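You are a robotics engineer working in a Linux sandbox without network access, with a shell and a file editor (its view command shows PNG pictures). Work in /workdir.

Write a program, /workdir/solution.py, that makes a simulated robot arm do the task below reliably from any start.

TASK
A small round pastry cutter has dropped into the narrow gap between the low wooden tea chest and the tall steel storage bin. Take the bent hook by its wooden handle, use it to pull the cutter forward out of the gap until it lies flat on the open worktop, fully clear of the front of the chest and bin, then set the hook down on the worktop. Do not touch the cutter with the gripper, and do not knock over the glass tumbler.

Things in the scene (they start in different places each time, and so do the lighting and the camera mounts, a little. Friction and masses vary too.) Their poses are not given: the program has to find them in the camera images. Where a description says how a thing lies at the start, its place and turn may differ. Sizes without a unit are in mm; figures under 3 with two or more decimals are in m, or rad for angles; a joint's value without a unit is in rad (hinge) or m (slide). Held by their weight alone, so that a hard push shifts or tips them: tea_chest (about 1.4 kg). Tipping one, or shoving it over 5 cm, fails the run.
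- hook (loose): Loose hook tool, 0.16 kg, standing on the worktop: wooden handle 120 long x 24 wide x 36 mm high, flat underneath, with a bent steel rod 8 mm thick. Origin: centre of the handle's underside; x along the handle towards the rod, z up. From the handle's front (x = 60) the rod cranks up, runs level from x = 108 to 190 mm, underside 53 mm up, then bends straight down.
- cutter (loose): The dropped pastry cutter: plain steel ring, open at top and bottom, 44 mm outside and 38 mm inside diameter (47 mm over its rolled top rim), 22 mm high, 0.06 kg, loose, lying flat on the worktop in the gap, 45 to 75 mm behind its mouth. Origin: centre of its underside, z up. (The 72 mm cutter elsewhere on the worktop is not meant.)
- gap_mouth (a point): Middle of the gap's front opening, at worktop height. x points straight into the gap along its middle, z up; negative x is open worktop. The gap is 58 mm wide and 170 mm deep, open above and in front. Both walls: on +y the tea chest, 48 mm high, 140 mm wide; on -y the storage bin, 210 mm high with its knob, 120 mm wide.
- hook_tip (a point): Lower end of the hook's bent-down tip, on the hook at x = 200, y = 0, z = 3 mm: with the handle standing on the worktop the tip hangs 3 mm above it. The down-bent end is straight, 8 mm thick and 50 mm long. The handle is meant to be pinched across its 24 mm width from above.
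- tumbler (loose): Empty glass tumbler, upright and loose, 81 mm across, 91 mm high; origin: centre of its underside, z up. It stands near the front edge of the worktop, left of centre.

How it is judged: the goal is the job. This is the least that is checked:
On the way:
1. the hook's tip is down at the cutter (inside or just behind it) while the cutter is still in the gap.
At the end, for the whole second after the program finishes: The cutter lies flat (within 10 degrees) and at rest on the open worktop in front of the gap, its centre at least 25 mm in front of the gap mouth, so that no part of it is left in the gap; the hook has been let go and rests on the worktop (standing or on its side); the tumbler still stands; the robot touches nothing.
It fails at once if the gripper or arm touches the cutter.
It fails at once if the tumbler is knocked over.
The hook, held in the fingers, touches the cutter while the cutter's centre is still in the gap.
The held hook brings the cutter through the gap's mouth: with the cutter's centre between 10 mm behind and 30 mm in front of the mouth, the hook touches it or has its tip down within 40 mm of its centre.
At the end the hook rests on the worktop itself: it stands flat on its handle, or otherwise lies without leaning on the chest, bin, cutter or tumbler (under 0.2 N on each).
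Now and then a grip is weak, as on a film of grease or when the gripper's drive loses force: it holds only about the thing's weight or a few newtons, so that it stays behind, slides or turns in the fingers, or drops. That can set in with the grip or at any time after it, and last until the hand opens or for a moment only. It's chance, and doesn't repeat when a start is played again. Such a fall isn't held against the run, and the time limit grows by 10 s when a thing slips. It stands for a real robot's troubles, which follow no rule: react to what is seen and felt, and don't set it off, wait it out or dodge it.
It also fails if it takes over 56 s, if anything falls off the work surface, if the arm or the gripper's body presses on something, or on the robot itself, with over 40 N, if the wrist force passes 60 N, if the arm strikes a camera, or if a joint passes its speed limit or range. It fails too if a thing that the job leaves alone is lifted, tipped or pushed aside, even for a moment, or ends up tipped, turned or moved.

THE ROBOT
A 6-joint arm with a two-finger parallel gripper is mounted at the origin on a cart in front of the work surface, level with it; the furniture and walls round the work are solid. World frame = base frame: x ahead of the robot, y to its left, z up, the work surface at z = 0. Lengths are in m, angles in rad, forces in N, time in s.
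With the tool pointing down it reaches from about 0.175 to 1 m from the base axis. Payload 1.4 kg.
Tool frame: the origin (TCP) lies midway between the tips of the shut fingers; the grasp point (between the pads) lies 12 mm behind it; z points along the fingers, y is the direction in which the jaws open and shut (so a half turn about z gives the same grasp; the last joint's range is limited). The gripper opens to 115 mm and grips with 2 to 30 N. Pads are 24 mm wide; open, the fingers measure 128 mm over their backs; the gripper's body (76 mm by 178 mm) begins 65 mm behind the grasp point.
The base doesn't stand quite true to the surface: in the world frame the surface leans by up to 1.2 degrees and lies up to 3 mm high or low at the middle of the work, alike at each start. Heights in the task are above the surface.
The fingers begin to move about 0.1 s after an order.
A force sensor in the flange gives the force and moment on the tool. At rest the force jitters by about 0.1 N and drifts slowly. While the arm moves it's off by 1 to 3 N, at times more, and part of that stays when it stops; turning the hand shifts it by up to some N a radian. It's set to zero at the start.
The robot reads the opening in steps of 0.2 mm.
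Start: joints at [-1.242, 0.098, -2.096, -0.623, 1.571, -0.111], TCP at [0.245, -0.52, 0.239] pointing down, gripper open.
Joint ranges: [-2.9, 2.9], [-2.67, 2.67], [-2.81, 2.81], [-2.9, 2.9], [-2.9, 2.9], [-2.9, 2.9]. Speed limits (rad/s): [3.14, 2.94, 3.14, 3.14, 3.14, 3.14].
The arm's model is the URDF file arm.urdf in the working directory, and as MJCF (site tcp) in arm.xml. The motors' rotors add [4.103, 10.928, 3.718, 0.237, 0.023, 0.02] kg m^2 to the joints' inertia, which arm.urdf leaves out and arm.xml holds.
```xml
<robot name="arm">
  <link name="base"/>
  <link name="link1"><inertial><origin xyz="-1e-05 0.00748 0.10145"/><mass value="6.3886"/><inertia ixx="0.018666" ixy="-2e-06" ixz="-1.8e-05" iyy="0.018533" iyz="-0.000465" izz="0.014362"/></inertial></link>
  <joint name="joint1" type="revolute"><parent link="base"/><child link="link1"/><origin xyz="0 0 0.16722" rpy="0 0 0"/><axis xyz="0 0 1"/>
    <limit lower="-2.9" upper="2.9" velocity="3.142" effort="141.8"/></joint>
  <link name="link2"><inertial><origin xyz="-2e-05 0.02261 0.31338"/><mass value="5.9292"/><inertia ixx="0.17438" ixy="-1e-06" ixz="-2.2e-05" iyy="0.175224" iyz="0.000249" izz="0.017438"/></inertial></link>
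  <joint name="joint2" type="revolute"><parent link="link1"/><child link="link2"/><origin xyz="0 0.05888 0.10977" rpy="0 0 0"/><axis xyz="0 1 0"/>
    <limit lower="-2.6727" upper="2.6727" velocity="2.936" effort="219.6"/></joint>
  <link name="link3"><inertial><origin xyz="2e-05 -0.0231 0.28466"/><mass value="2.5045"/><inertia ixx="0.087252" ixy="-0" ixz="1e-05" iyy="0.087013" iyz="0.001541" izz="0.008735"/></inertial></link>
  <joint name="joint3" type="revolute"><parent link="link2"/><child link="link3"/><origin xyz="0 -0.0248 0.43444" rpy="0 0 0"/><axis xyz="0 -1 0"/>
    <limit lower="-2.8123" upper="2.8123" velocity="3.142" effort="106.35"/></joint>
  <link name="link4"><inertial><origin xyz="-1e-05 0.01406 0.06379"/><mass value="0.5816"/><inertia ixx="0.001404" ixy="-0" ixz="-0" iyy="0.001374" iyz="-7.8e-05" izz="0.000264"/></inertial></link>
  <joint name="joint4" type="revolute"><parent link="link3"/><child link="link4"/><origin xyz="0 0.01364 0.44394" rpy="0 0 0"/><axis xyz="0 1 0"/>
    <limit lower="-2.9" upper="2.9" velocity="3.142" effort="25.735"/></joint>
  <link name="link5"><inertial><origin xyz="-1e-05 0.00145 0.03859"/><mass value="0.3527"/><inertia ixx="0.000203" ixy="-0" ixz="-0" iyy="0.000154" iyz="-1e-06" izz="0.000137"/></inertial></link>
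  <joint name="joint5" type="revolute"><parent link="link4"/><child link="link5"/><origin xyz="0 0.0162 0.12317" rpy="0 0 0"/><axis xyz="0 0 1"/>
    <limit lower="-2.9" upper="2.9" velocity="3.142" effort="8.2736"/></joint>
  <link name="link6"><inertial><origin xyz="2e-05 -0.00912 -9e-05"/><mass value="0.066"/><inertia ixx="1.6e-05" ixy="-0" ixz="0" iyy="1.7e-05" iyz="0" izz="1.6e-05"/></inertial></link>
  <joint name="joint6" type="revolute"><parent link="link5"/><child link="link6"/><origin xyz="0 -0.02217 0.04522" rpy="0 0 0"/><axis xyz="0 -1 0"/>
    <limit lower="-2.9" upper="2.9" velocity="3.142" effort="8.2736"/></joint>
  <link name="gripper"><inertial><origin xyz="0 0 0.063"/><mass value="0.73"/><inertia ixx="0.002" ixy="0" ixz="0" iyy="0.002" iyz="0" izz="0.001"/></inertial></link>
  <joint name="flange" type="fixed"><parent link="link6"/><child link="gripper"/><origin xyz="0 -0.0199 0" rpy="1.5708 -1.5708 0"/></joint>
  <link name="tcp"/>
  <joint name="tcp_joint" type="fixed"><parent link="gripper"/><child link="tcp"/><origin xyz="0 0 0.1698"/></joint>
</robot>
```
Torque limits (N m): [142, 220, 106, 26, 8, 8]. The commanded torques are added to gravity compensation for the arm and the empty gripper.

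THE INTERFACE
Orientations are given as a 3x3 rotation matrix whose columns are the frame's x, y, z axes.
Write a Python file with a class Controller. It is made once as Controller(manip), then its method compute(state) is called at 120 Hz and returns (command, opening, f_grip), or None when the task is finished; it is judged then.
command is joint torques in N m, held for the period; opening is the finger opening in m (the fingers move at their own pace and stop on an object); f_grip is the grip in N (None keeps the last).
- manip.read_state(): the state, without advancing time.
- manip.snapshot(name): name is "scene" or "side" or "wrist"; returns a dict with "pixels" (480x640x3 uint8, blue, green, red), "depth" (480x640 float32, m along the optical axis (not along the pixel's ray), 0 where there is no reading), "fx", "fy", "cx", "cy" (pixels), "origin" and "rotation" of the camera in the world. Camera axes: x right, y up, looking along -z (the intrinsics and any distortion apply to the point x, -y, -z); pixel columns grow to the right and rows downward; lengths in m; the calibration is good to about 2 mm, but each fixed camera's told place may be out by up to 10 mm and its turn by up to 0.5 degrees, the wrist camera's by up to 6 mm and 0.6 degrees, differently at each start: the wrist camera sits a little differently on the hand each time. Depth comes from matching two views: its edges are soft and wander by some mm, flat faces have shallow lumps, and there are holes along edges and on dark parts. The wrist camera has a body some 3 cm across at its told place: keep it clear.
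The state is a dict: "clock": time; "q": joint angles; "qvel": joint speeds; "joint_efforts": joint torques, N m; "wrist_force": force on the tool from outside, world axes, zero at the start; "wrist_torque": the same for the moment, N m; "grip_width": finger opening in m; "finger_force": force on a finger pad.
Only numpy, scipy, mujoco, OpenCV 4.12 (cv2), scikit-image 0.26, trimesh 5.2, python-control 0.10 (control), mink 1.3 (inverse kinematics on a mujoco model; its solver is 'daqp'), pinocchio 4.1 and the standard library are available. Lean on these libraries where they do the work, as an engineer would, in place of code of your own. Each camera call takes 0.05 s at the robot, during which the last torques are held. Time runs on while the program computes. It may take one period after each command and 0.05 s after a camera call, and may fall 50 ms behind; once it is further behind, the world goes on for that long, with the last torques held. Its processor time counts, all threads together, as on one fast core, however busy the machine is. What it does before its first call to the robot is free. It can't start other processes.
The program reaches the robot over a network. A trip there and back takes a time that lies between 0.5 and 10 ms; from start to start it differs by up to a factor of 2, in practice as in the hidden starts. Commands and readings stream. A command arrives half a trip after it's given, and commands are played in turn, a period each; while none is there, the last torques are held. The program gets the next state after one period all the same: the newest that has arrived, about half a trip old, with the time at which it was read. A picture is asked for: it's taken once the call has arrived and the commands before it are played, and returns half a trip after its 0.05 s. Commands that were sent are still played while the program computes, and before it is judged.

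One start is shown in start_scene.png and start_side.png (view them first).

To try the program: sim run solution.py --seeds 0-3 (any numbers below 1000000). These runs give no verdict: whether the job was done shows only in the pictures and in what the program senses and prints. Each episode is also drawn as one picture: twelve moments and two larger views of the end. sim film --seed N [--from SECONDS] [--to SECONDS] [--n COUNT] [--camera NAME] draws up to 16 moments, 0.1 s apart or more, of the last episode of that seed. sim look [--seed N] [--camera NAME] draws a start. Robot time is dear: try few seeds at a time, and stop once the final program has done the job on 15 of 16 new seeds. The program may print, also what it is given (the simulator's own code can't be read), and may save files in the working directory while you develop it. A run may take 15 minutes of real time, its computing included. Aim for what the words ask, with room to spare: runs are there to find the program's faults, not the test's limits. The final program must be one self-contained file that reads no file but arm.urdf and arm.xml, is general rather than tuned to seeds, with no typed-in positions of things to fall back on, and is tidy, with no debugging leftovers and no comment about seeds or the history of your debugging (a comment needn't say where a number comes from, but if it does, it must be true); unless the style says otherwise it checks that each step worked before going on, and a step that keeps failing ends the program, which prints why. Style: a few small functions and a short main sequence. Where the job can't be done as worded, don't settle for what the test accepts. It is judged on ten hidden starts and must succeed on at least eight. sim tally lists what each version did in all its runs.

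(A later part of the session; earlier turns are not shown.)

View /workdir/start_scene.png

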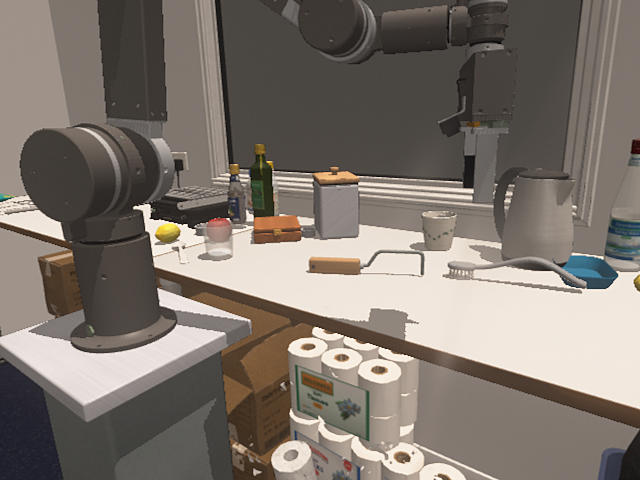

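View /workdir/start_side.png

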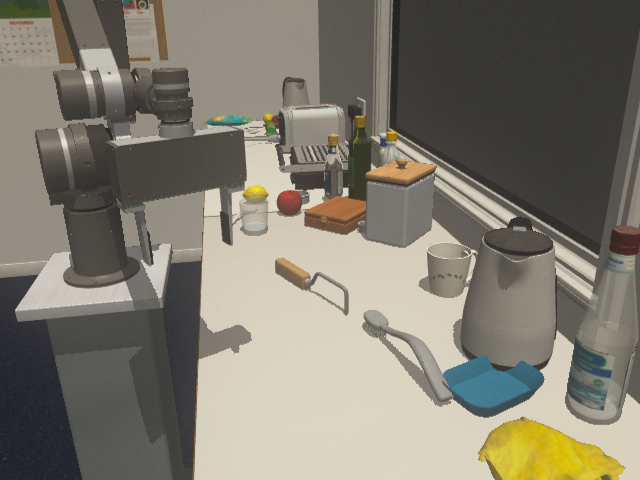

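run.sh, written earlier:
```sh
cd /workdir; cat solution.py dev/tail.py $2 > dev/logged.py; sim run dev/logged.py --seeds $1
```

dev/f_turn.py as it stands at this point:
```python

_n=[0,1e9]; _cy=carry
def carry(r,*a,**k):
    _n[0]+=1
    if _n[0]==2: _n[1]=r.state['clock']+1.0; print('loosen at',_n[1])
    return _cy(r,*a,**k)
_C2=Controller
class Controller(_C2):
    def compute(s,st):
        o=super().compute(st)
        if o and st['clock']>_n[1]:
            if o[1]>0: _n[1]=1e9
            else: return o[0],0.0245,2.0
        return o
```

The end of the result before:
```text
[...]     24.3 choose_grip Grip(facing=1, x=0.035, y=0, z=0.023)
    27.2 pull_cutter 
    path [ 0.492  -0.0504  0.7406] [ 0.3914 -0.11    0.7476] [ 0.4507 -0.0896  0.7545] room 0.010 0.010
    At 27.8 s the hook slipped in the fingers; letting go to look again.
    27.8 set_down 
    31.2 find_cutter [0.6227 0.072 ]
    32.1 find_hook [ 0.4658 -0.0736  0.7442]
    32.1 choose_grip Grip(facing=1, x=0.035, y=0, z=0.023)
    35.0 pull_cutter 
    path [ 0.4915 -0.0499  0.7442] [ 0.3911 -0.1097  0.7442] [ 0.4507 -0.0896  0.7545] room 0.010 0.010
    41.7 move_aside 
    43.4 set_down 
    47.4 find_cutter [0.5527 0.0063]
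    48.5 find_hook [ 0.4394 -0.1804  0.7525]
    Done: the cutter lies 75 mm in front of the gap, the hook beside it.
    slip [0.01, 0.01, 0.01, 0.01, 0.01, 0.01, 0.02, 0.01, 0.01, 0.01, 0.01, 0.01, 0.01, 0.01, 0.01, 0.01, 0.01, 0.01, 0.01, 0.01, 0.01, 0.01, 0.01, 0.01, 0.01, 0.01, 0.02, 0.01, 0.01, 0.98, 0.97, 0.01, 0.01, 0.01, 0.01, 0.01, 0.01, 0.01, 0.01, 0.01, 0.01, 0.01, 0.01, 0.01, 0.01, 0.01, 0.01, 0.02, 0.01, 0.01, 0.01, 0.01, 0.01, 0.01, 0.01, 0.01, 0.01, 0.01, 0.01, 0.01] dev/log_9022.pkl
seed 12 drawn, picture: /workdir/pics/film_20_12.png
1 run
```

```bash
cd /workdir; python - <<'E'
import pickle,numpy as np,cv2
np.set_printoptions(precision=3,suppress=True,linewidth=170)
S,L,D=pickle.load(open('dev/log_9022.pkl','rb'))
for a,b in ((26.6,28.6),(34.4,36)):
    print(L[(L[:,0]>a)&(L[:,0]<b)][::12][:,[0,7,8,9,10,11,13,14,17,19]])
I=[s for s in S if s['held']];print([s['t'] for s in I])
cv2.imwrite('dev/o.png',np.hstack([s['pixels'][:,250:550] for s in I]))
E
```

View /workdir/dev/o.png

```text
[[26.608  1.166 -0.654  0.592  0.057  0.051  0.054  0.     0.023  0.   ]
 [26.708  1.113 -0.835  0.255  0.066  0.052  0.042  0.     0.023  0.   ]
 [26.808  1.167 -0.662  0.494  0.057  0.05   0.026  0.     0.023  0.   ]
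 [26.908  1.02  -0.997  1.541  0.061  0.03   0.024 29.998  0.023  0.   ]
 [27.008  1.395 -1.216  0.706  0.011  0.035  0.024 30.002  0.023  0.   ]
 [27.108  1.448 -0.84   0.97  -0.004 -0.034  0.024  5.004  0.023  0.   ]
 [27.258  1.642 -0.967  0.719 -0.027 -0.043  0.024  4.812  0.023  0.   ]
 [27.358  1.556 -0.308 -0.336  0.053  0.019  0.024  4.812  0.023  0.002]
 [27.458  1.2    0.084 -0.617  0.032  0.04   0.024  4.811  0.026  0.009]
 [27.608  0.018 -0.438 -0.478  0.044  0.067  0.024  4.812  0.031  0.029]
 [27.708  0.871 -0.884 -0.602 -0.006  0.005  0.024  4.812  0.033  0.037]
 [27.808  0.817 -0.908  0.113 -0.017  0.044  0.024  4.813  0.034  0.04 ]
 [27.908  0.751 -0.779  0.634  0.009  0.045  0.024  4.812  0.034  0.039]
 [28.008  1.315 -0.93   0.499 -0.037  0.012  0.024  4.812  0.033  0.036]
 [28.108  1.182 -0.843  0.687  0.041  0.047  0.024  4.811  0.03   0.028]
 [28.208  0.992 -0.602  0.717  0.05   0.062  0.024  4.812  0.028  0.018]
 [28.308  1.144 -0.817  1.128  0.076  0.072  0.024  4.812  0.025  0.009]
 [28.408  1.447 -0.402  0.711  0.091  0.085  0.024  4.812  0.023  0.003]
 [28.508  0.861 -0.353  0.832  0.108  0.1    0.024  4.812  0.022  0.   ]]
[[34.408  1.05  -0.519  0.393  0.055  0.041  0.055  0.     0.023  0.   ]
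 [34.508  0.963 -0.554  0.37   0.06   0.046  0.049  0.     0.023  0.   ]
 [34.608  0.913 -0.867  0.416  0.06   0.048  0.034  0.     0.023  0.   ]
 [34.708  1.33  -1.044  1.091  0.019  0.04   0.024 29.994  0.023  0.   ]
 [34.808  1.115 -0.983  0.951  0.015  0.038  0.024 29.995  0.023  0.   ]
 [34.908  0.987 -0.778  2.039  0.032  0.106  0.024 29.994  0.023  0.   ]
 [35.008  0.899 -0.842  1.853  0.031  0.113  0.024 29.995  0.023  0.   ]
 [35.158 -0.51  -0.897  3.706  0.075  0.393  0.024 29.995  0.023  0.   ]
 [35.258  1.563 -1.546 -1.821  0.107  0.03   0.024 29.993  0.024  0.004]
 [35.358  0.452 -1.296 -2.333  0.051  0.025  0.024 29.994  0.027  0.014]
 [35.517  1.389  0.096 -1.513  0.021  0.05   0.024 29.996  0.034  0.041]
 [35.617  1.238 -0.517 -2.168  0.019  0.072  0.024 29.996  0.039  0.058]
 [35.767  1.054 -1.346 -1.536  0.03   0.088  0.024 29.995  0.044  0.076]
 [35.867  1.376 -0.63  -1.863  0.022  0.084  0.024 29.993  0.045  0.08 ]]
[11.1583, 19.8167, 27.1833, 27.55, 35.0417, 43.4]
```

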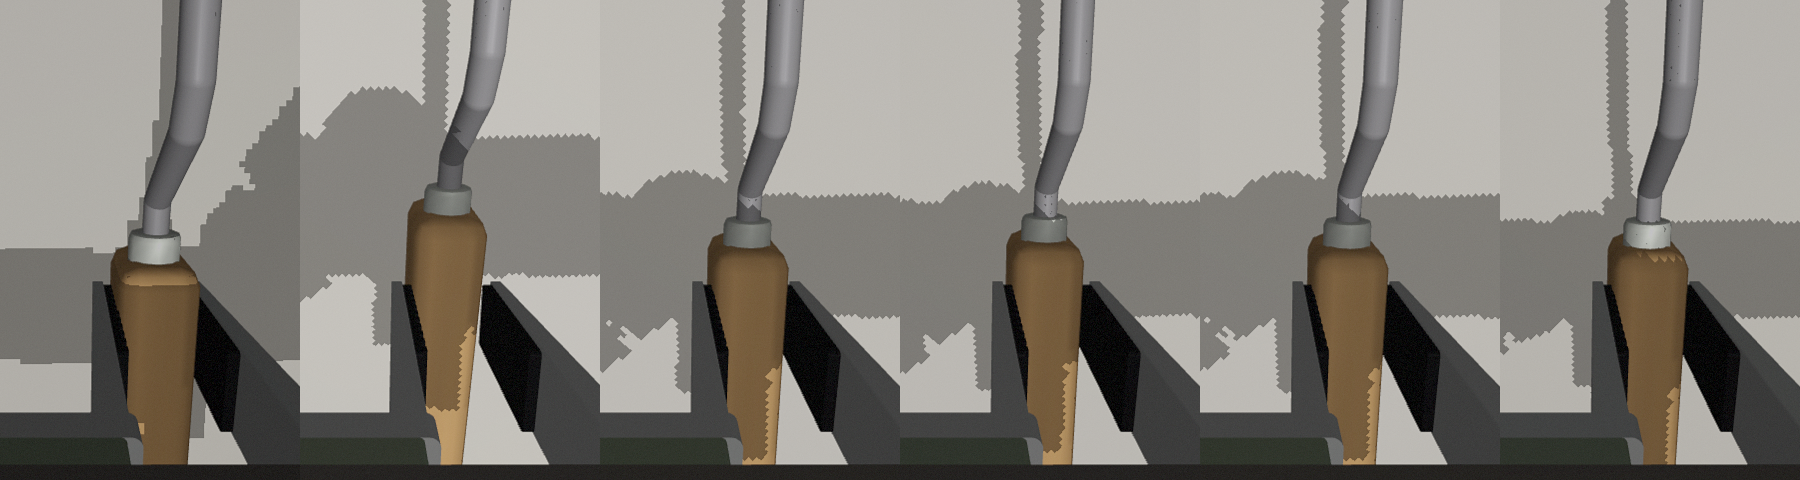

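```bash
cd /workdir; sed 's/return o\[0\],0.0245,2.0/return o[0],(0.0243 if st["clock"]<_n[1]+.12 else 0.0),2.0/; s/+1.0; print/+0.7; print/' dev/f_turn.py > dev/f_weak.py; for s in 5 3; do sh dev/run.sh $s dev/f_weak.py; done
```

```text
seed 5: ran (35.77 s)
  peaks (forces smoothed over 0.04 s; joint_speed as a share of its limit): {'wrist_N': 4.27, 'joint_speed': 0.72}
  printed:
    5.6 find_hook [ 0.5727 -0.1145 -1.6744]
    5.9 find_cutter [0.6607 0.0144]
    gap [ 0.6267 -0.018   0.7823] cutter [ 0.047 -0.001] mount [ 0.061  -0.0263 -0.1488] W [-0.0073  0.0078  0.9999  0.004 ]
    5.9 choose_grip Grip(facing=1, x=0.035, y=0, z=0.009)
    7.2 find_hook [ 0.5724 -0.1149 -1.6741]
    7.2 choose_grip Grip(facing=1, x=0.035, y=0, z=0.009)
    10.4 pull_cutter 
    path [ 0.5688 -0.1497 -1.6741] [ 0.4418 -0.16    0.3729] [ 0.4749 -0.1703  0.7823] room 0.046 0.044
    loosen at 12.024999999999999
    At 12.6 s the hook slipped in the fingers; letting go to look again.
    12.6 set_down 
    16.3 find_hook [ 0.4989 -0.1247 -0.9026]
    16.3 choose_grip Grip(facing=1, x=0.035, y=0, z=0.009)
    19.5 pull_cutter 
    path [ 0.5206 -0.1521 -0.9026] [ 0.4577 -0.2012  0.5015] [ 0.4749 -0.1703  0.7823] room 0.071 0.044
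    27.5 move_aside 
    29.3 set_down 
    33.3 find_cutter [ 0.5756 -0.0674]
    34.4 find_hook [ 0.3829 -0.1751  0.7796]
    Done: the cutter lies 71 mm in front of the gap, the hook beside it.
    slip [0.01, 0.01, 0.02, 0.02, 0.01, 0.68, 0.01, 0.01, 0.01, 0.01, 0.01, 0.01, 0.01, 0.01, 0.01, 0.01, 0.01, 0.01, 0.01, 0.01, 0.01, 0.01, 0.01, 0.01, 0.01, 0.01, 0.01, 0.01, 0.01, 0.01, 0.01, 0.01, 0.01, 0.01, 0.01, 0.01, 0.01, 0.01, 0.01, 0.01] dev/log_60453.pkl
seed 5 drawn, picture: /workdir/pics/film_21_5.png
1 run
seed 3: ran (28.06 s, 0.11 s of it while the program computed)
  peaks (forces smoothed over 0.04 s; joint_speed as a share of its limit): {'wrist_N': 3.93, 'joint_speed': 0.73}
  printed:
    5.7 find_hook [ 0.5016 -0.2341  0.649 ]
    6.0 find_cutter [0.6081 0.0809]
    gap [0.5752 0.0446 0.8543] cutter [ 0.049 -0.001] mount [ 0.0648 -0.026  -0.1456] W [-0.0072  0.0077  0.9999  0.0054]
    6.0 choose_grip Grip(facing=1, x=0.035, y=0, z=0.009)
    9.2 find_hook [ 0.5002 -0.2342  0.6475]
    9.2 choose_grip Grip(facing=1, x=0.035, y=0, z=0.009)
    12.4 pull_cutter 
    path [ 0.5281 -0.2131  0.6475] [ 0.4814 -0.2056  0.682 ] [ 0.4347 -0.1182  0.8543] room 0.044 0.040
    loosen at 14.0
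    19.6 move_aside 
    21.3 set_down 
    25.6 find_cutter [ 0.5278 -0.0083]
    26.7 find_hook [ 0.4333 -0.2101  0.8577]
    Done: the cutter lies 71 mm in front of the gap, the hook beside it.
    slip none dev/log_97649.pkl
seed 3 drawn, picture: /workdir/pics/film_22_3.png
1 run
```

```bash
cd /workdir; cat > dev/f_flip.py <<'E'

_cg=choose_grip
def choose_grip(*a): return _cg(*a)._replace(facing=-1)
E
sh dev/run.sh 12 dev/f_flip.py; sed -n 1,60p solution.py; sed -n '/^def survey/,$p' solution.py; awk 'length>105' solution.py; python -m pyflakes solution.py
```

```text
seed 12: ran (29.47 s, 0.05 s of it while the program computed)
  peaks (forces smoothed over 0.04 s; joint_speed as a share of its limit): {'wrist_N': 3.45, 'joint_speed': 0.72}
  printed:
    5.8 find_hook [ 0.5472 -0.2876  3.1254]
    6.1 find_cutter [0.6489 0.0967]
    gap [0.6067 0.0584 0.7545] cutter [ 0.057 -0.001] mount [ 0.0624 -0.0254 -0.1439] W [-0.0073  0.0076  0.9999  0.0055]
    6.1 choose_grip Grip(facing=1, x=0.035, y=0, z=0.009)
    9.0 find_hook [ 0.5482 -0.2885  3.1241]
    9.0 choose_grip Grip(facing=1, x=0.035, y=0, z=0.009)
    12.1 pull_cutter 
    path [ 0.5132 -0.2879 -0.0175] [ 0.522  -0.2288 -1.2023] [ 0.4507 -0.0896 -2.3871] room 0.062 0.041
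    21.1 move_aside 
    22.8 set_down 
    26.9 find_cutter [0.5542 0.0076]
    28.1 find_hook [ 0.4408 -0.1811  0.7515]
    Done: the cutter lies 73 mm in front of the gap, the hook beside it.
    slip none dev/log_9022.pkl
seed 12 drawn, picture: /workdir/pics/film_23_12.png
1 run
"""Pull the pastry cutter out of the gap with the hook, then set the hook down.

Everything is found in the wrist camera's depth. Poses are in the worktop frame
(the base frame, levelled): (x, y, yaw) for things, (x, y, z, yaw, pitch) for the
hand. The steps are generators that yield once per control period.
"""
from collections import namedtuple

import cv2
import mink
import mujoco
import numpy as np
from scipy import ndimage
from scipy.interpolate import CubicSpline
from scipy.optimize import least_squares
from scipy.spatial.transform import Rotation

# Sizes of the things.
HANDLE = (0.120, 0.024, 0.036)
CHEST = (0.170, 0.140, 0.048)
GAP_WIDTH, RING_RADIUS, TIP_X, HOOK_MIDDLE_X = 0.058, 0.021, 0.200, 0.070
HOOK_SPINE = np.array([[-0.055, 0, 0.02], [0.065, 0, 0.02], [0.108, 0, 0.057],
                       [TIP_X, 0, 0.057], [TIP_X, 0, 0.003]])

# How the job is done.
SURVEY_PLACES = ((0.66, -0.20), (0.66, 0.05))  # from here the camera covers the work area
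SURVEY_Z, LOOK_Z = 0.50, 0.27                  # hand heights for wide and close pictures
WIDE, AJAR, GRIP_FORCE = 0.115, 0.055, 30.0
GRIP_X, DEEP_GRIP_Z, HIGH_GRIP_Z = 0.035, 0.009, 0.023  # TCP in the hook's frame
LIFT = 0.022                                   # takes the gripper's body over the tumbler
TIP_UP, TIP_DOWN = 0.08, -0.105                # pitch to pass the ring's rim, to dip into it
STAND_OFF, PULL_OUT, CLEAR_OUT = 0.05, 0.085, 0.04  # distances in front of the mouth
ATTEMPTS = 4

# Heights above which things are in the way of the parts of hook and hand.
UNDER_HANDLE, UNDER_ROD, UNDER_LOW_BODY, UNDER_BODY = LEVELS = (0.010, 0.028, 0.075, 0.097)

# facing is +1 with the hand's x axis (and camera) towards the rod, else -1.
# With y other than 0 the hand comes down off-centre and a finger slides the handle over.
Grip = namedtuple("Grip", "facing x y z")

# Joint servo.
PERIOD, WRIST_RANGE, ARM_OFFSET, FORCE_LIMIT = 1 / 120, 2.8, 0.064, 25.0
KP = np.array([3500, 7000, 2800, 220, 25, 20])
KD = np.array([240, 500, 190, 13, 1.1, 0.9])
DRY_FRICTION = np.array([1.5, 2.8, 1.0, 0.28, 0.08, 0.08])
VISCOUS_FRICTION = np.array([2.0, 3.0, 0.6, 0.2, 0.15, 0.15])
MAX_TORQUE = np.array([100, 140, 70, 18, 6, 6])


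class Failure(Exception):
    """The job cannot go on."""


class Mishap(Failure):
    """A step went wrong in a way that a fresh grasp may cure."""


# ---------------------------------------------------------------- geometry

def survey(robot):
    """Look over the worktop and into the gap, and calibrate the camera from those views."""
    shot, views = robot.manip.snapshot("wrist"), []
    robot.mount = np.linalg.inv(robot.hand()) @ transform(shot["rotation"], shot["origin"])
    fingertips = np.nanpercentile(apply(robot.mount, camera_points(shot, close=True))[..., 2], 99.9)
    robot.mount[2, 3] -= np.clip(fingertips, -0.006, 0.006)
    for xy in SURVEY_PLACES:
        shot = yield from robot.look(xy, 0.0, SURVEY_Z)
        views.append((shot, robot.hand()))
    gap = find_gap(cloud(shot, robot.camera()))
    shot = yield from robot.look(place(gap, 0.05, 0.02), hand_at(gap, 0, 0, -1)[2])
    views.append((shot, robot.hand()))
    robot.mount, robot.worktop = calibrate(views[1:], robot.mount)
    yield from robot.wait(0.2)
    views = [(shot, np.linalg.inv(robot.worktop) @ hand @ robot.mount) for shot, hand in views]
    clouds = [cloud(*view) for view in views]
    gap, hook = find_gap(clouds[-1]), find_hook(*clouds)
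    yield from robot.wait(0.2)
    standing = np.concatenate([without_hook(*view, hook) for view in views])
    yield from robot.wait(0.1)
    return gap, find_cutter(clouds[-1], gap), hook, Obstacles(standing, robot.camera_xy())


def locate_hook(robot, hook, facing):
    """Find the hook from close above the place where it is expected."""
    hand = hand_at(hook, HOOK_MIDDLE_X + 0.02 * facing, 0, facing)
    shot = yield from robot.look(place(hand, *robot.camera_xy()), hand[2])
    return find_hook(cloud(shot, robot.camera()))


def locate_cutter(robot, gap, facing):
    """Find the cutter from above the mouth, with the hand in line with the gap."""
    shot = yield from robot.look(place(gap, 0.05 * facing, 0.02), hand_at(gap, 0, 0, facing)[2])
    return find_cutter(cloud(shot, robot.camera()), gap)


def grasp(robot, hook, grip):
    """Pinch the handle from above."""
    hand = hand_at(hook, grip.x, grip.y, grip.facing)
    robot.opening = opening_for(grip)
    yield from robot.move(posed(hand, LOOK_Z - 0.02))
    yield from robot.move(posed(hand, HANDLE[2] + 0.012))
    yield from robot.move(posed(hand, grip.z), speed=0.08, until_contact=True)
    if robot.pose[2] > grip.z + 0.003:
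        raise Mishap("the fingers were stopped above the handle")
    robot.opening = 0.0
    yield from robot.wait(0.7 + 15 * abs(grip.y))
    if abs(robot.state["grip_width"] - HANDLE[1]) > 0.004:
        raise Mishap("the fingers did not close on the handle")
    robot.remember_grip(hand)


def carry(robot, hand, grip, pitch=TIP_UP, speed=0.25, turn_rate=1.8):
    yield from robot.move(posed(hand, grip.z + LIFT, grip.facing * pitch), speed, turn_rate)


def cross_rim(robot, hand, grip):
    """Carry the tip over the ring's rim; back off on a mishap, so as not to leave it there."""
    start = robot.planar()
    try:
        yield from carry(robot, hand, grip, speed=0.15)
    except Mishap:
        robot.held = None
        yield from carry(robot, start, grip, speed=0.15)
        raise


def pull_cutter(robot, gap, cutter, obstacles, grip):
    """Carry the hook up the gap, dip its tip into the ring and draw it out."""
    def tip_at(x, y):
        return hand_at(gap, x + grip.x - TIP_X, y, grip.facing)

    x, y = local(gap, cutter)
    start, ready, over = robot.planar(), tip_at(min(x, 0) - STAND_OFF, y), tip_at(x, y)
    via = obstacles.waypoint(start, ready, grip)
    yield from carry(robot, start, grip, speed=0.05)
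    yield from carry(robot, via, grip)
    yield from carry(robot, ready, grip)
    yield from cross_rim(robot, over, grip)
    yield from carry(robot, over, grip, TIP_DOWN, turn_rate=0.4)
    yield from carry(robot, tip_at(-PULL_OUT, 0.0), grip, TIP_DOWN, speed=0.10)


def move_aside(robot, obstacles, grip):
    """Lift the tip out of the ring and take the hook to the roomier side of it."""
    here = robot.planar()
    sides = np.array([np.r_[place(here, 0.0, y), here[2]] for y in (-0.06, 0.06)])
    room = np.minimum(obstacles.carry_room(sides, grip), obstacles.body_room(sides, UNDER_LOW_BODY))
    yield from carry(robot, here, grip, speed=0.05, turn_rate=0.4)
    yield from cross_rim(robot, sides[room.argmax()], grip)


def set_down(robot, obstacles, grip):
    """Lower the hook, let go and rise; returns where the hook should now stand."""
    hand, robot.held = robot.planar(), None
    if robot.opening == 0:
        z = grip.z if obstacles.body_room(hand, UNDER_LOW_BODY) > 0.003 else HIGH_GRIP_Z
        yield from robot.move(posed(hand, z - 0.001), speed=0.03, turn_rate=0.4, until_contact=True)
    robot.opening = max(robot.opening, AJAR)
    yield from robot.wait(0.6)
    if robot.state["grip_width"] < AJAR - 0.01:
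        raise Failure("the fingers did not open")
    yield from robot.move(posed(hand, LOOK_Z))
    return np.r_[place(hand, -grip.facing * grip.x), hand[2] + np.pi * (grip.facing < 0)]


def job(robot):
    gap, cutter, hook, obstacles = yield from survey(robot)
    depth = local(gap, cutter)[0]
    hook = yield from locate_hook(robot, hook, choose_grip(hook, depth, obstacles).facing)
    for _ in range(ATTEMPTS):
        grip = choose_grip(hook, depth, obstacles)
        try:
            yield from grasp(robot, hook, grip)
            if depth > -CLEAR_OUT:
                yield from pull_cutter(robot, gap, cutter, obstacles, grip)
            yield from move_aside(robot, obstacles, grip)
        except Mishap as mishap:
            print(f"At {robot.state['clock']:.1f} s {mishap}; letting go to look again.")
        hook = yield from set_down(robot, obstacles, grip)
        if np.linalg.norm(place(hook, TIP_X) - gap[:2]) < 0.15:
            cutter = yield from locate_cutter(robot, gap, grip.facing)
        hook = yield from locate_hook(robot, hook, grip.facing)
        depth, apart = local(gap, cutter)[0], np.linalg.norm(place(hook, TIP_X) - cutter)
        if depth <= -CLEAR_OUT and apart > RING_RADIUS + 0.012:
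            print(f"Done: the cutter lies {-1000 * depth:.0f} mm in front of the gap, the hook beside it.")
            return
    raise Failure(f"the job is not done after {ATTEMPTS} attempts")


class Controller:
    def __init__(self, manip):
        self.robot = Robot(manip)
        self.steps = job(self.robot)

    def compute(self, state):
        self.robot.state = state
        try:
            next(self.steps)
        except StopIteration:
            return None
        except Failure as failure:
            print(f"Giving up: {failure}.")
            return None
        return self.robot.torques(), self.robot.opening, GRIP_FORCE
            print(f"Done: the cutter lies {-1000 * depth:.0f} mm in front of the gap, the hook beside it.")
```

```bash
cd /workdir; python - <<'E'
s=open('solution.py').read()
def rep(a,b):
    global s
    assert s.count(a)==1,a; s=s.replace(a,b)
rep('mm in front of the gap, the hook beside it.','mm in front of the gap.')
rep('''PERIOD, WRIST_RANGE, ARM_OFFSET, FORCE_LIMIT = 1 / 120, 2.8, 0.064, 25.0
''','''PERIOD, WRIST_RANGE, FORCE_LIMIT = 1 / 120, 2.8, 25.0
ARM_OFFSET = 0.064  # sideways, from the base axis to the wrist
''')
rep('''    yield from robot.wait(0.2)
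    views =''','''    yield from robot.wait(0.2)  # the waits let the servo catch up between long computations
    views =''')
open('solution.py','w').write(s)
E
sim run solution.py --seeds 100-107
```

```text
seed 100: ran (29.5 s, 0.05 s of it while the program computed)
  peaks (forces smoothed over 0.04 s; joint_speed as a share of its limit): {'wrist_N': 2.74, 'joint_speed': 0.72}
  printed:
    Done: the cutter lies 73 mm in front of the gap.
seed 101: ran (28.39 s)
  peaks (forces smoothed over 0.04 s; joint_speed as a share of its limit): {'wrist_N': 2.83, 'joint_speed': 0.72}
  printed:
    Done: the cutter lies 71 mm in front of the gap.
seed 102: ran (27.96 s, 0.05 s of it while the program computed)
  peaks (forces smoothed over 0.04 s; joint_speed as a share of its limit): {'wrist_N': 3.99, 'joint_speed': 0.73}
  printed:
    Done: the cutter lies 73 mm in front of the gap.
seed 103: ran (36.8 s, 0.12 s of it while the program computed)
  peaks (forces smoothed over 0.04 s; joint_speed as a share of its limit): {'wrist_N': 4.2, 'joint_speed': 0.73}
  printed:
    At 13.5 s the hook slipped in the fingers; letting go to look again.
    Done: the cutter lies 73 mm in front of the gap.
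seed 104: ran (27.86 s, 0.06 s of it while the program computed)
  peaks (forces smoothed over 0.04 s; joint_speed as a share of its limit): {'wrist_N': 2.83, 'joint_speed': 0.72}
  printed:
    Done: the cutter lies 73 mm in front of the gap.
seed 105: ran (28.67 s, 0.05 s of it while the program computed)
  peaks (forces smoothed over 0.04 s; joint_speed as a share of its limit): {'wrist_N': 2.5, 'joint_speed': 0.73}
  printed:
    Done: the cutter lies 73 mm in front of the gap.
seed 106: ran (28.94 s, 0.05 s of it while the program computed)
  peaks (forces smoothed over 0.04 s; joint_speed as a share of its limit): {'wrist_N': 3.98, 'joint_speed': 0.72}
  printed:
    Done: the cutter lies 73 mm in front of the gap.
seed 107: ran (27.42 s)
  peaks (forces smoothed over 0.04 s; joint_speed as a share of its limit): {'wrist_N': 3.89, 'joint_speed': 0.73}
  printed:
    Done: the cutter lies 73 mm in front of the gap.
seed 100 drawn, picture: /workdir/pics/film_31_100.png
seed 101 drawn, picture: /workdir/pics/film_31_101.png
seed 102 drawn, picture: /workdir/pics/film_31_102.png
seed 103 drawn, picture: /workdir/pics/film_31_103.png
seed 104 drawn, picture: /workdir/pics/film_31_104.png
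seed 105 drawn, picture: /workdir/pics/film_31_105.png
seed 106 drawn, picture: /workdir/pics/film_31_106.png
seed 107 drawn, picture: /workdir/pics/film_31_107.png
8 run
```

```bash
cd /workdir; sim run solution.py --seeds 108-115 | grep -v drawn; sim tally | tail -8; python - <<'E'
import cv2,glob,numpy as np
I=[cv2.resize(cv2.imread(glob.glob(f'pics/film_*_{s}.png')[0])[675:],(660,248),interpolation=cv2.INTER_AREA) for s in range(100,116)]
I+=[I[0]*0]*2
cv2.imwrite('dev/o.png',np.vstack([np.hstack(I[i:i+3]) for i in range(0,18,3)]))
E
```

View /workdir/dev/o.png

```text
seed 108: ran (27.94 s, 0.11 s of it while the program computed)
  peaks (forces smoothed over 0.04 s; joint_speed as a share of its limit): {'wrist_N': 2.59, 'joint_speed': 0.72}
  printed:
    Done: the cutter lies 73 mm in front of the gap.
seed 109: ran (27.8 s)
  peaks (forces smoothed over 0.04 s; joint_speed as a share of its limit): {'wrist_N': 3.56, 'joint_speed': 0.73}
  printed:
    Done: the cutter lies 73 mm in front of the gap.
seed 110: ran (35.69 s, 0.12 s of it while the program computed)
  peaks (forces smoothed over 0.04 s; joint_speed as a share of its limit): {'wrist_N': 4.19, 'joint_speed': 0.72}
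  printed:
    At 11.8 s the hook slipped in the fingers; letting go to look again.
    Done: the cutter lies 73 mm in front of the gap.
seed 111: ran (28.07 s, 0.05 s of it while the program computed)
  peaks (forces smoothed over 0.04 s; joint_speed as a share of its limit): {'wrist_N': 2.88, 'joint_speed': 0.73}
  printed:
    Done: the cutter lies 73 mm in front of the gap.
seed 112: ran (28.93 s, 0.05 s of it while the program computed)
  peaks (forces smoothed over 0.04 s; joint_speed as a share of its limit): {'wrist_N': 2.98, 'joint_speed': 0.73}
  printed:
    Done: the cutter lies 71 mm in front of the gap.
seed 113: ran (27.41 s)
  peaks (forces smoothed over 0.04 s; joint_speed as a share of its limit): {'wrist_N': 3.83, 'joint_speed': 0.73}
  printed:
    Done: the cutter lies 73 mm in front of the gap.
seed 114: ran (29.21 s, 0.05 s of it while the program computed)
  peaks (forces smoothed over 0.04 s; joint_speed as a share of its limit): {'wrist_N': 2.67, 'joint_speed': 0.73}
  printed:
    Done: the cutter lies 73 mm in front of the gap.
seed 115: ran (27.01 s, 0.17 s of it while the program computed)
  peaks (forces smoothed over 0.04 s; joint_speed as a share of its limit): {'wrist_N': 3.23, 'joint_speed': 0.73}
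  printed:
    Done: the cutter lies 75 mm in front of the gap.
8 run
version 7, dev/logged.py: 4 runs, on seeds 5,9,12,15; peak wrist force 4 N, highest fall 0 mm, largest shift of a thing to be left alone 0 mm
version 8, dev/logged.py: 1 runs, on seeds 15; peak wrist force 3 N, highest fall 0 mm, largest shift of a thing to be left alone 0 mm
version 9, dev/logged.py: 1 runs, on seeds 1; peak wrist force 3 N, highest fall 0 mm, largest shift of a thing to be left alone 0 mm
version 10, dev/logged.py: 1 runs, on seeds 0; peak wrist force 4 N, highest fall 5 mm, largest shift of a thing to be left alone 0 mm
version 11, dev/logged.py: 1 runs, on seeds 12; peak wrist force 4 N, highest fall 6 mm, largest shift of a thing to be left alone 0 mm
version 12, dev/logged.py: 2 runs, on seeds 3,5; peak wrist force 4 N, highest fall 0 mm, largest shift of a thing to be left alone 0 mm
version 13, dev/logged.py: 1 runs, on seeds 12; peak wrist force 4 N, highest fall 0 mm, largest shift of a thing to be left alone 0 mm
version 14, solution.py as it stands: 16 runs, on seeds 100-115; peak wrist force 4 N, highest fall 1 mm, largest shift of a thing to be left alone 0 mm
```

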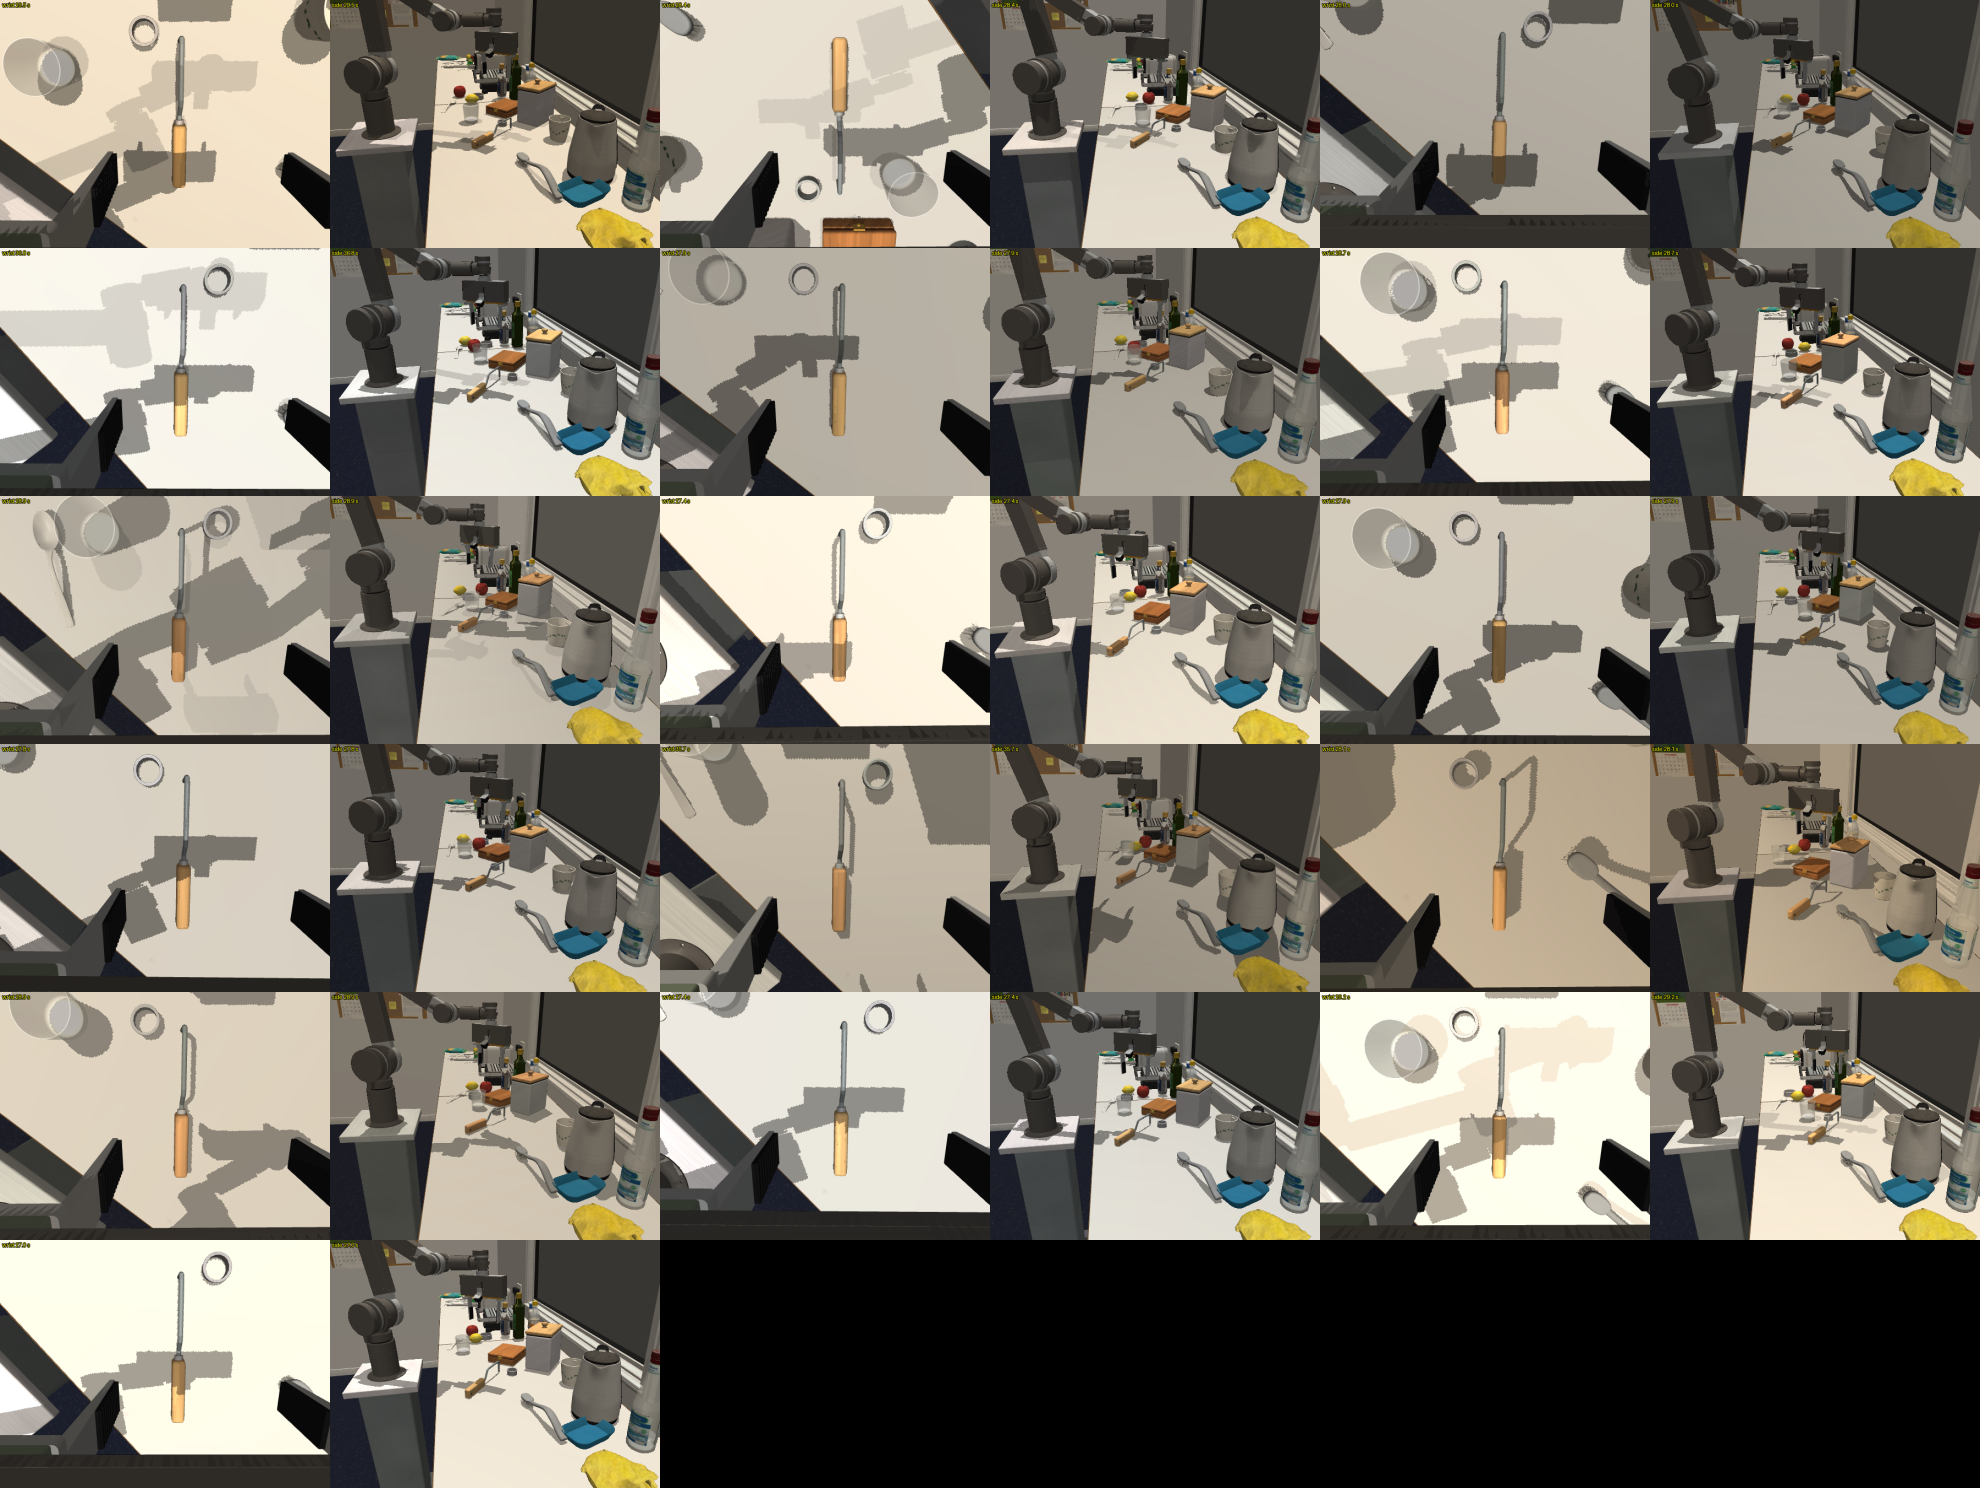

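```bash
cd /workdir; rm -f dev/*.pkl; sim tally; wc -l solution.py
```

```text
versions 1-2: 4 runs
version 3, dev/logged.py: 2 runs, on seeds 0-1; peak wrist force 1 N, highest fall 0 mm, largest shift of a thing to be left alone 0 mm
version 4, dev/logged.py: 1 runs, on seeds 0; peak wrist force 4 N, highest fall 0 mm, largest shift of a thing to be left alone 0 mm
version 5, dev/logged.py: 4 runs, on seeds 5,9,12,15; peak wrist force 4 N, highest fall 0 mm, largest shift of a thing to be left alone 0 mm
version 6, dev/logged.py: 1 runs, on seeds 12; peak wrist force 1 N, highest fall 0 mm, largest shift of a thing to be left alone 0 mm
version 7, dev/logged.py: 4 runs, on seeds 5,9,12,15; peak wrist force 4 N, highest fall 0 mm, largest shift of a thing to be left alone 0 mm
version 8, dev/logged.py: 1 runs, on seeds 15; peak wrist force 3 N, highest fall 0 mm, largest shift of a thing to be left alone 0 mm
version 9, dev/logged.py: 1 runs, on seeds 1; peak wrist force 3 N, highest fall 0 mm, largest shift of a thing to be left alone 0 mm
version 10, dev/logged.py: 1 runs, on seeds 0; peak wrist force 4 N, highest fall 5 mm, largest shift of a thing to be left alone 0 mm
version 11, dev/logged.py: 1 runs, on seeds 12; peak wrist force 4 N, highest fall 6 mm, largest shift of a thing to be left alone 0 mm
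version 12, dev/logged.py: 2 runs, on seeds 3,5; peak wrist force 4 N, highest fall 0 mm, largest shift of a thing to be left alone 0 mm
version 13, dev/logged.py: 1 runs, on seeds 12; peak wrist force 4 N, highest fall 0 mm, largest shift of a thing to be left alone 0 mm
version 14, solution.py as it stands: 16 runs, on seeds 100-115; peak wrist force 4 N, highest fall 1 mm, largest shift of a thing to be left alone 0 mm
574 solution.py
```

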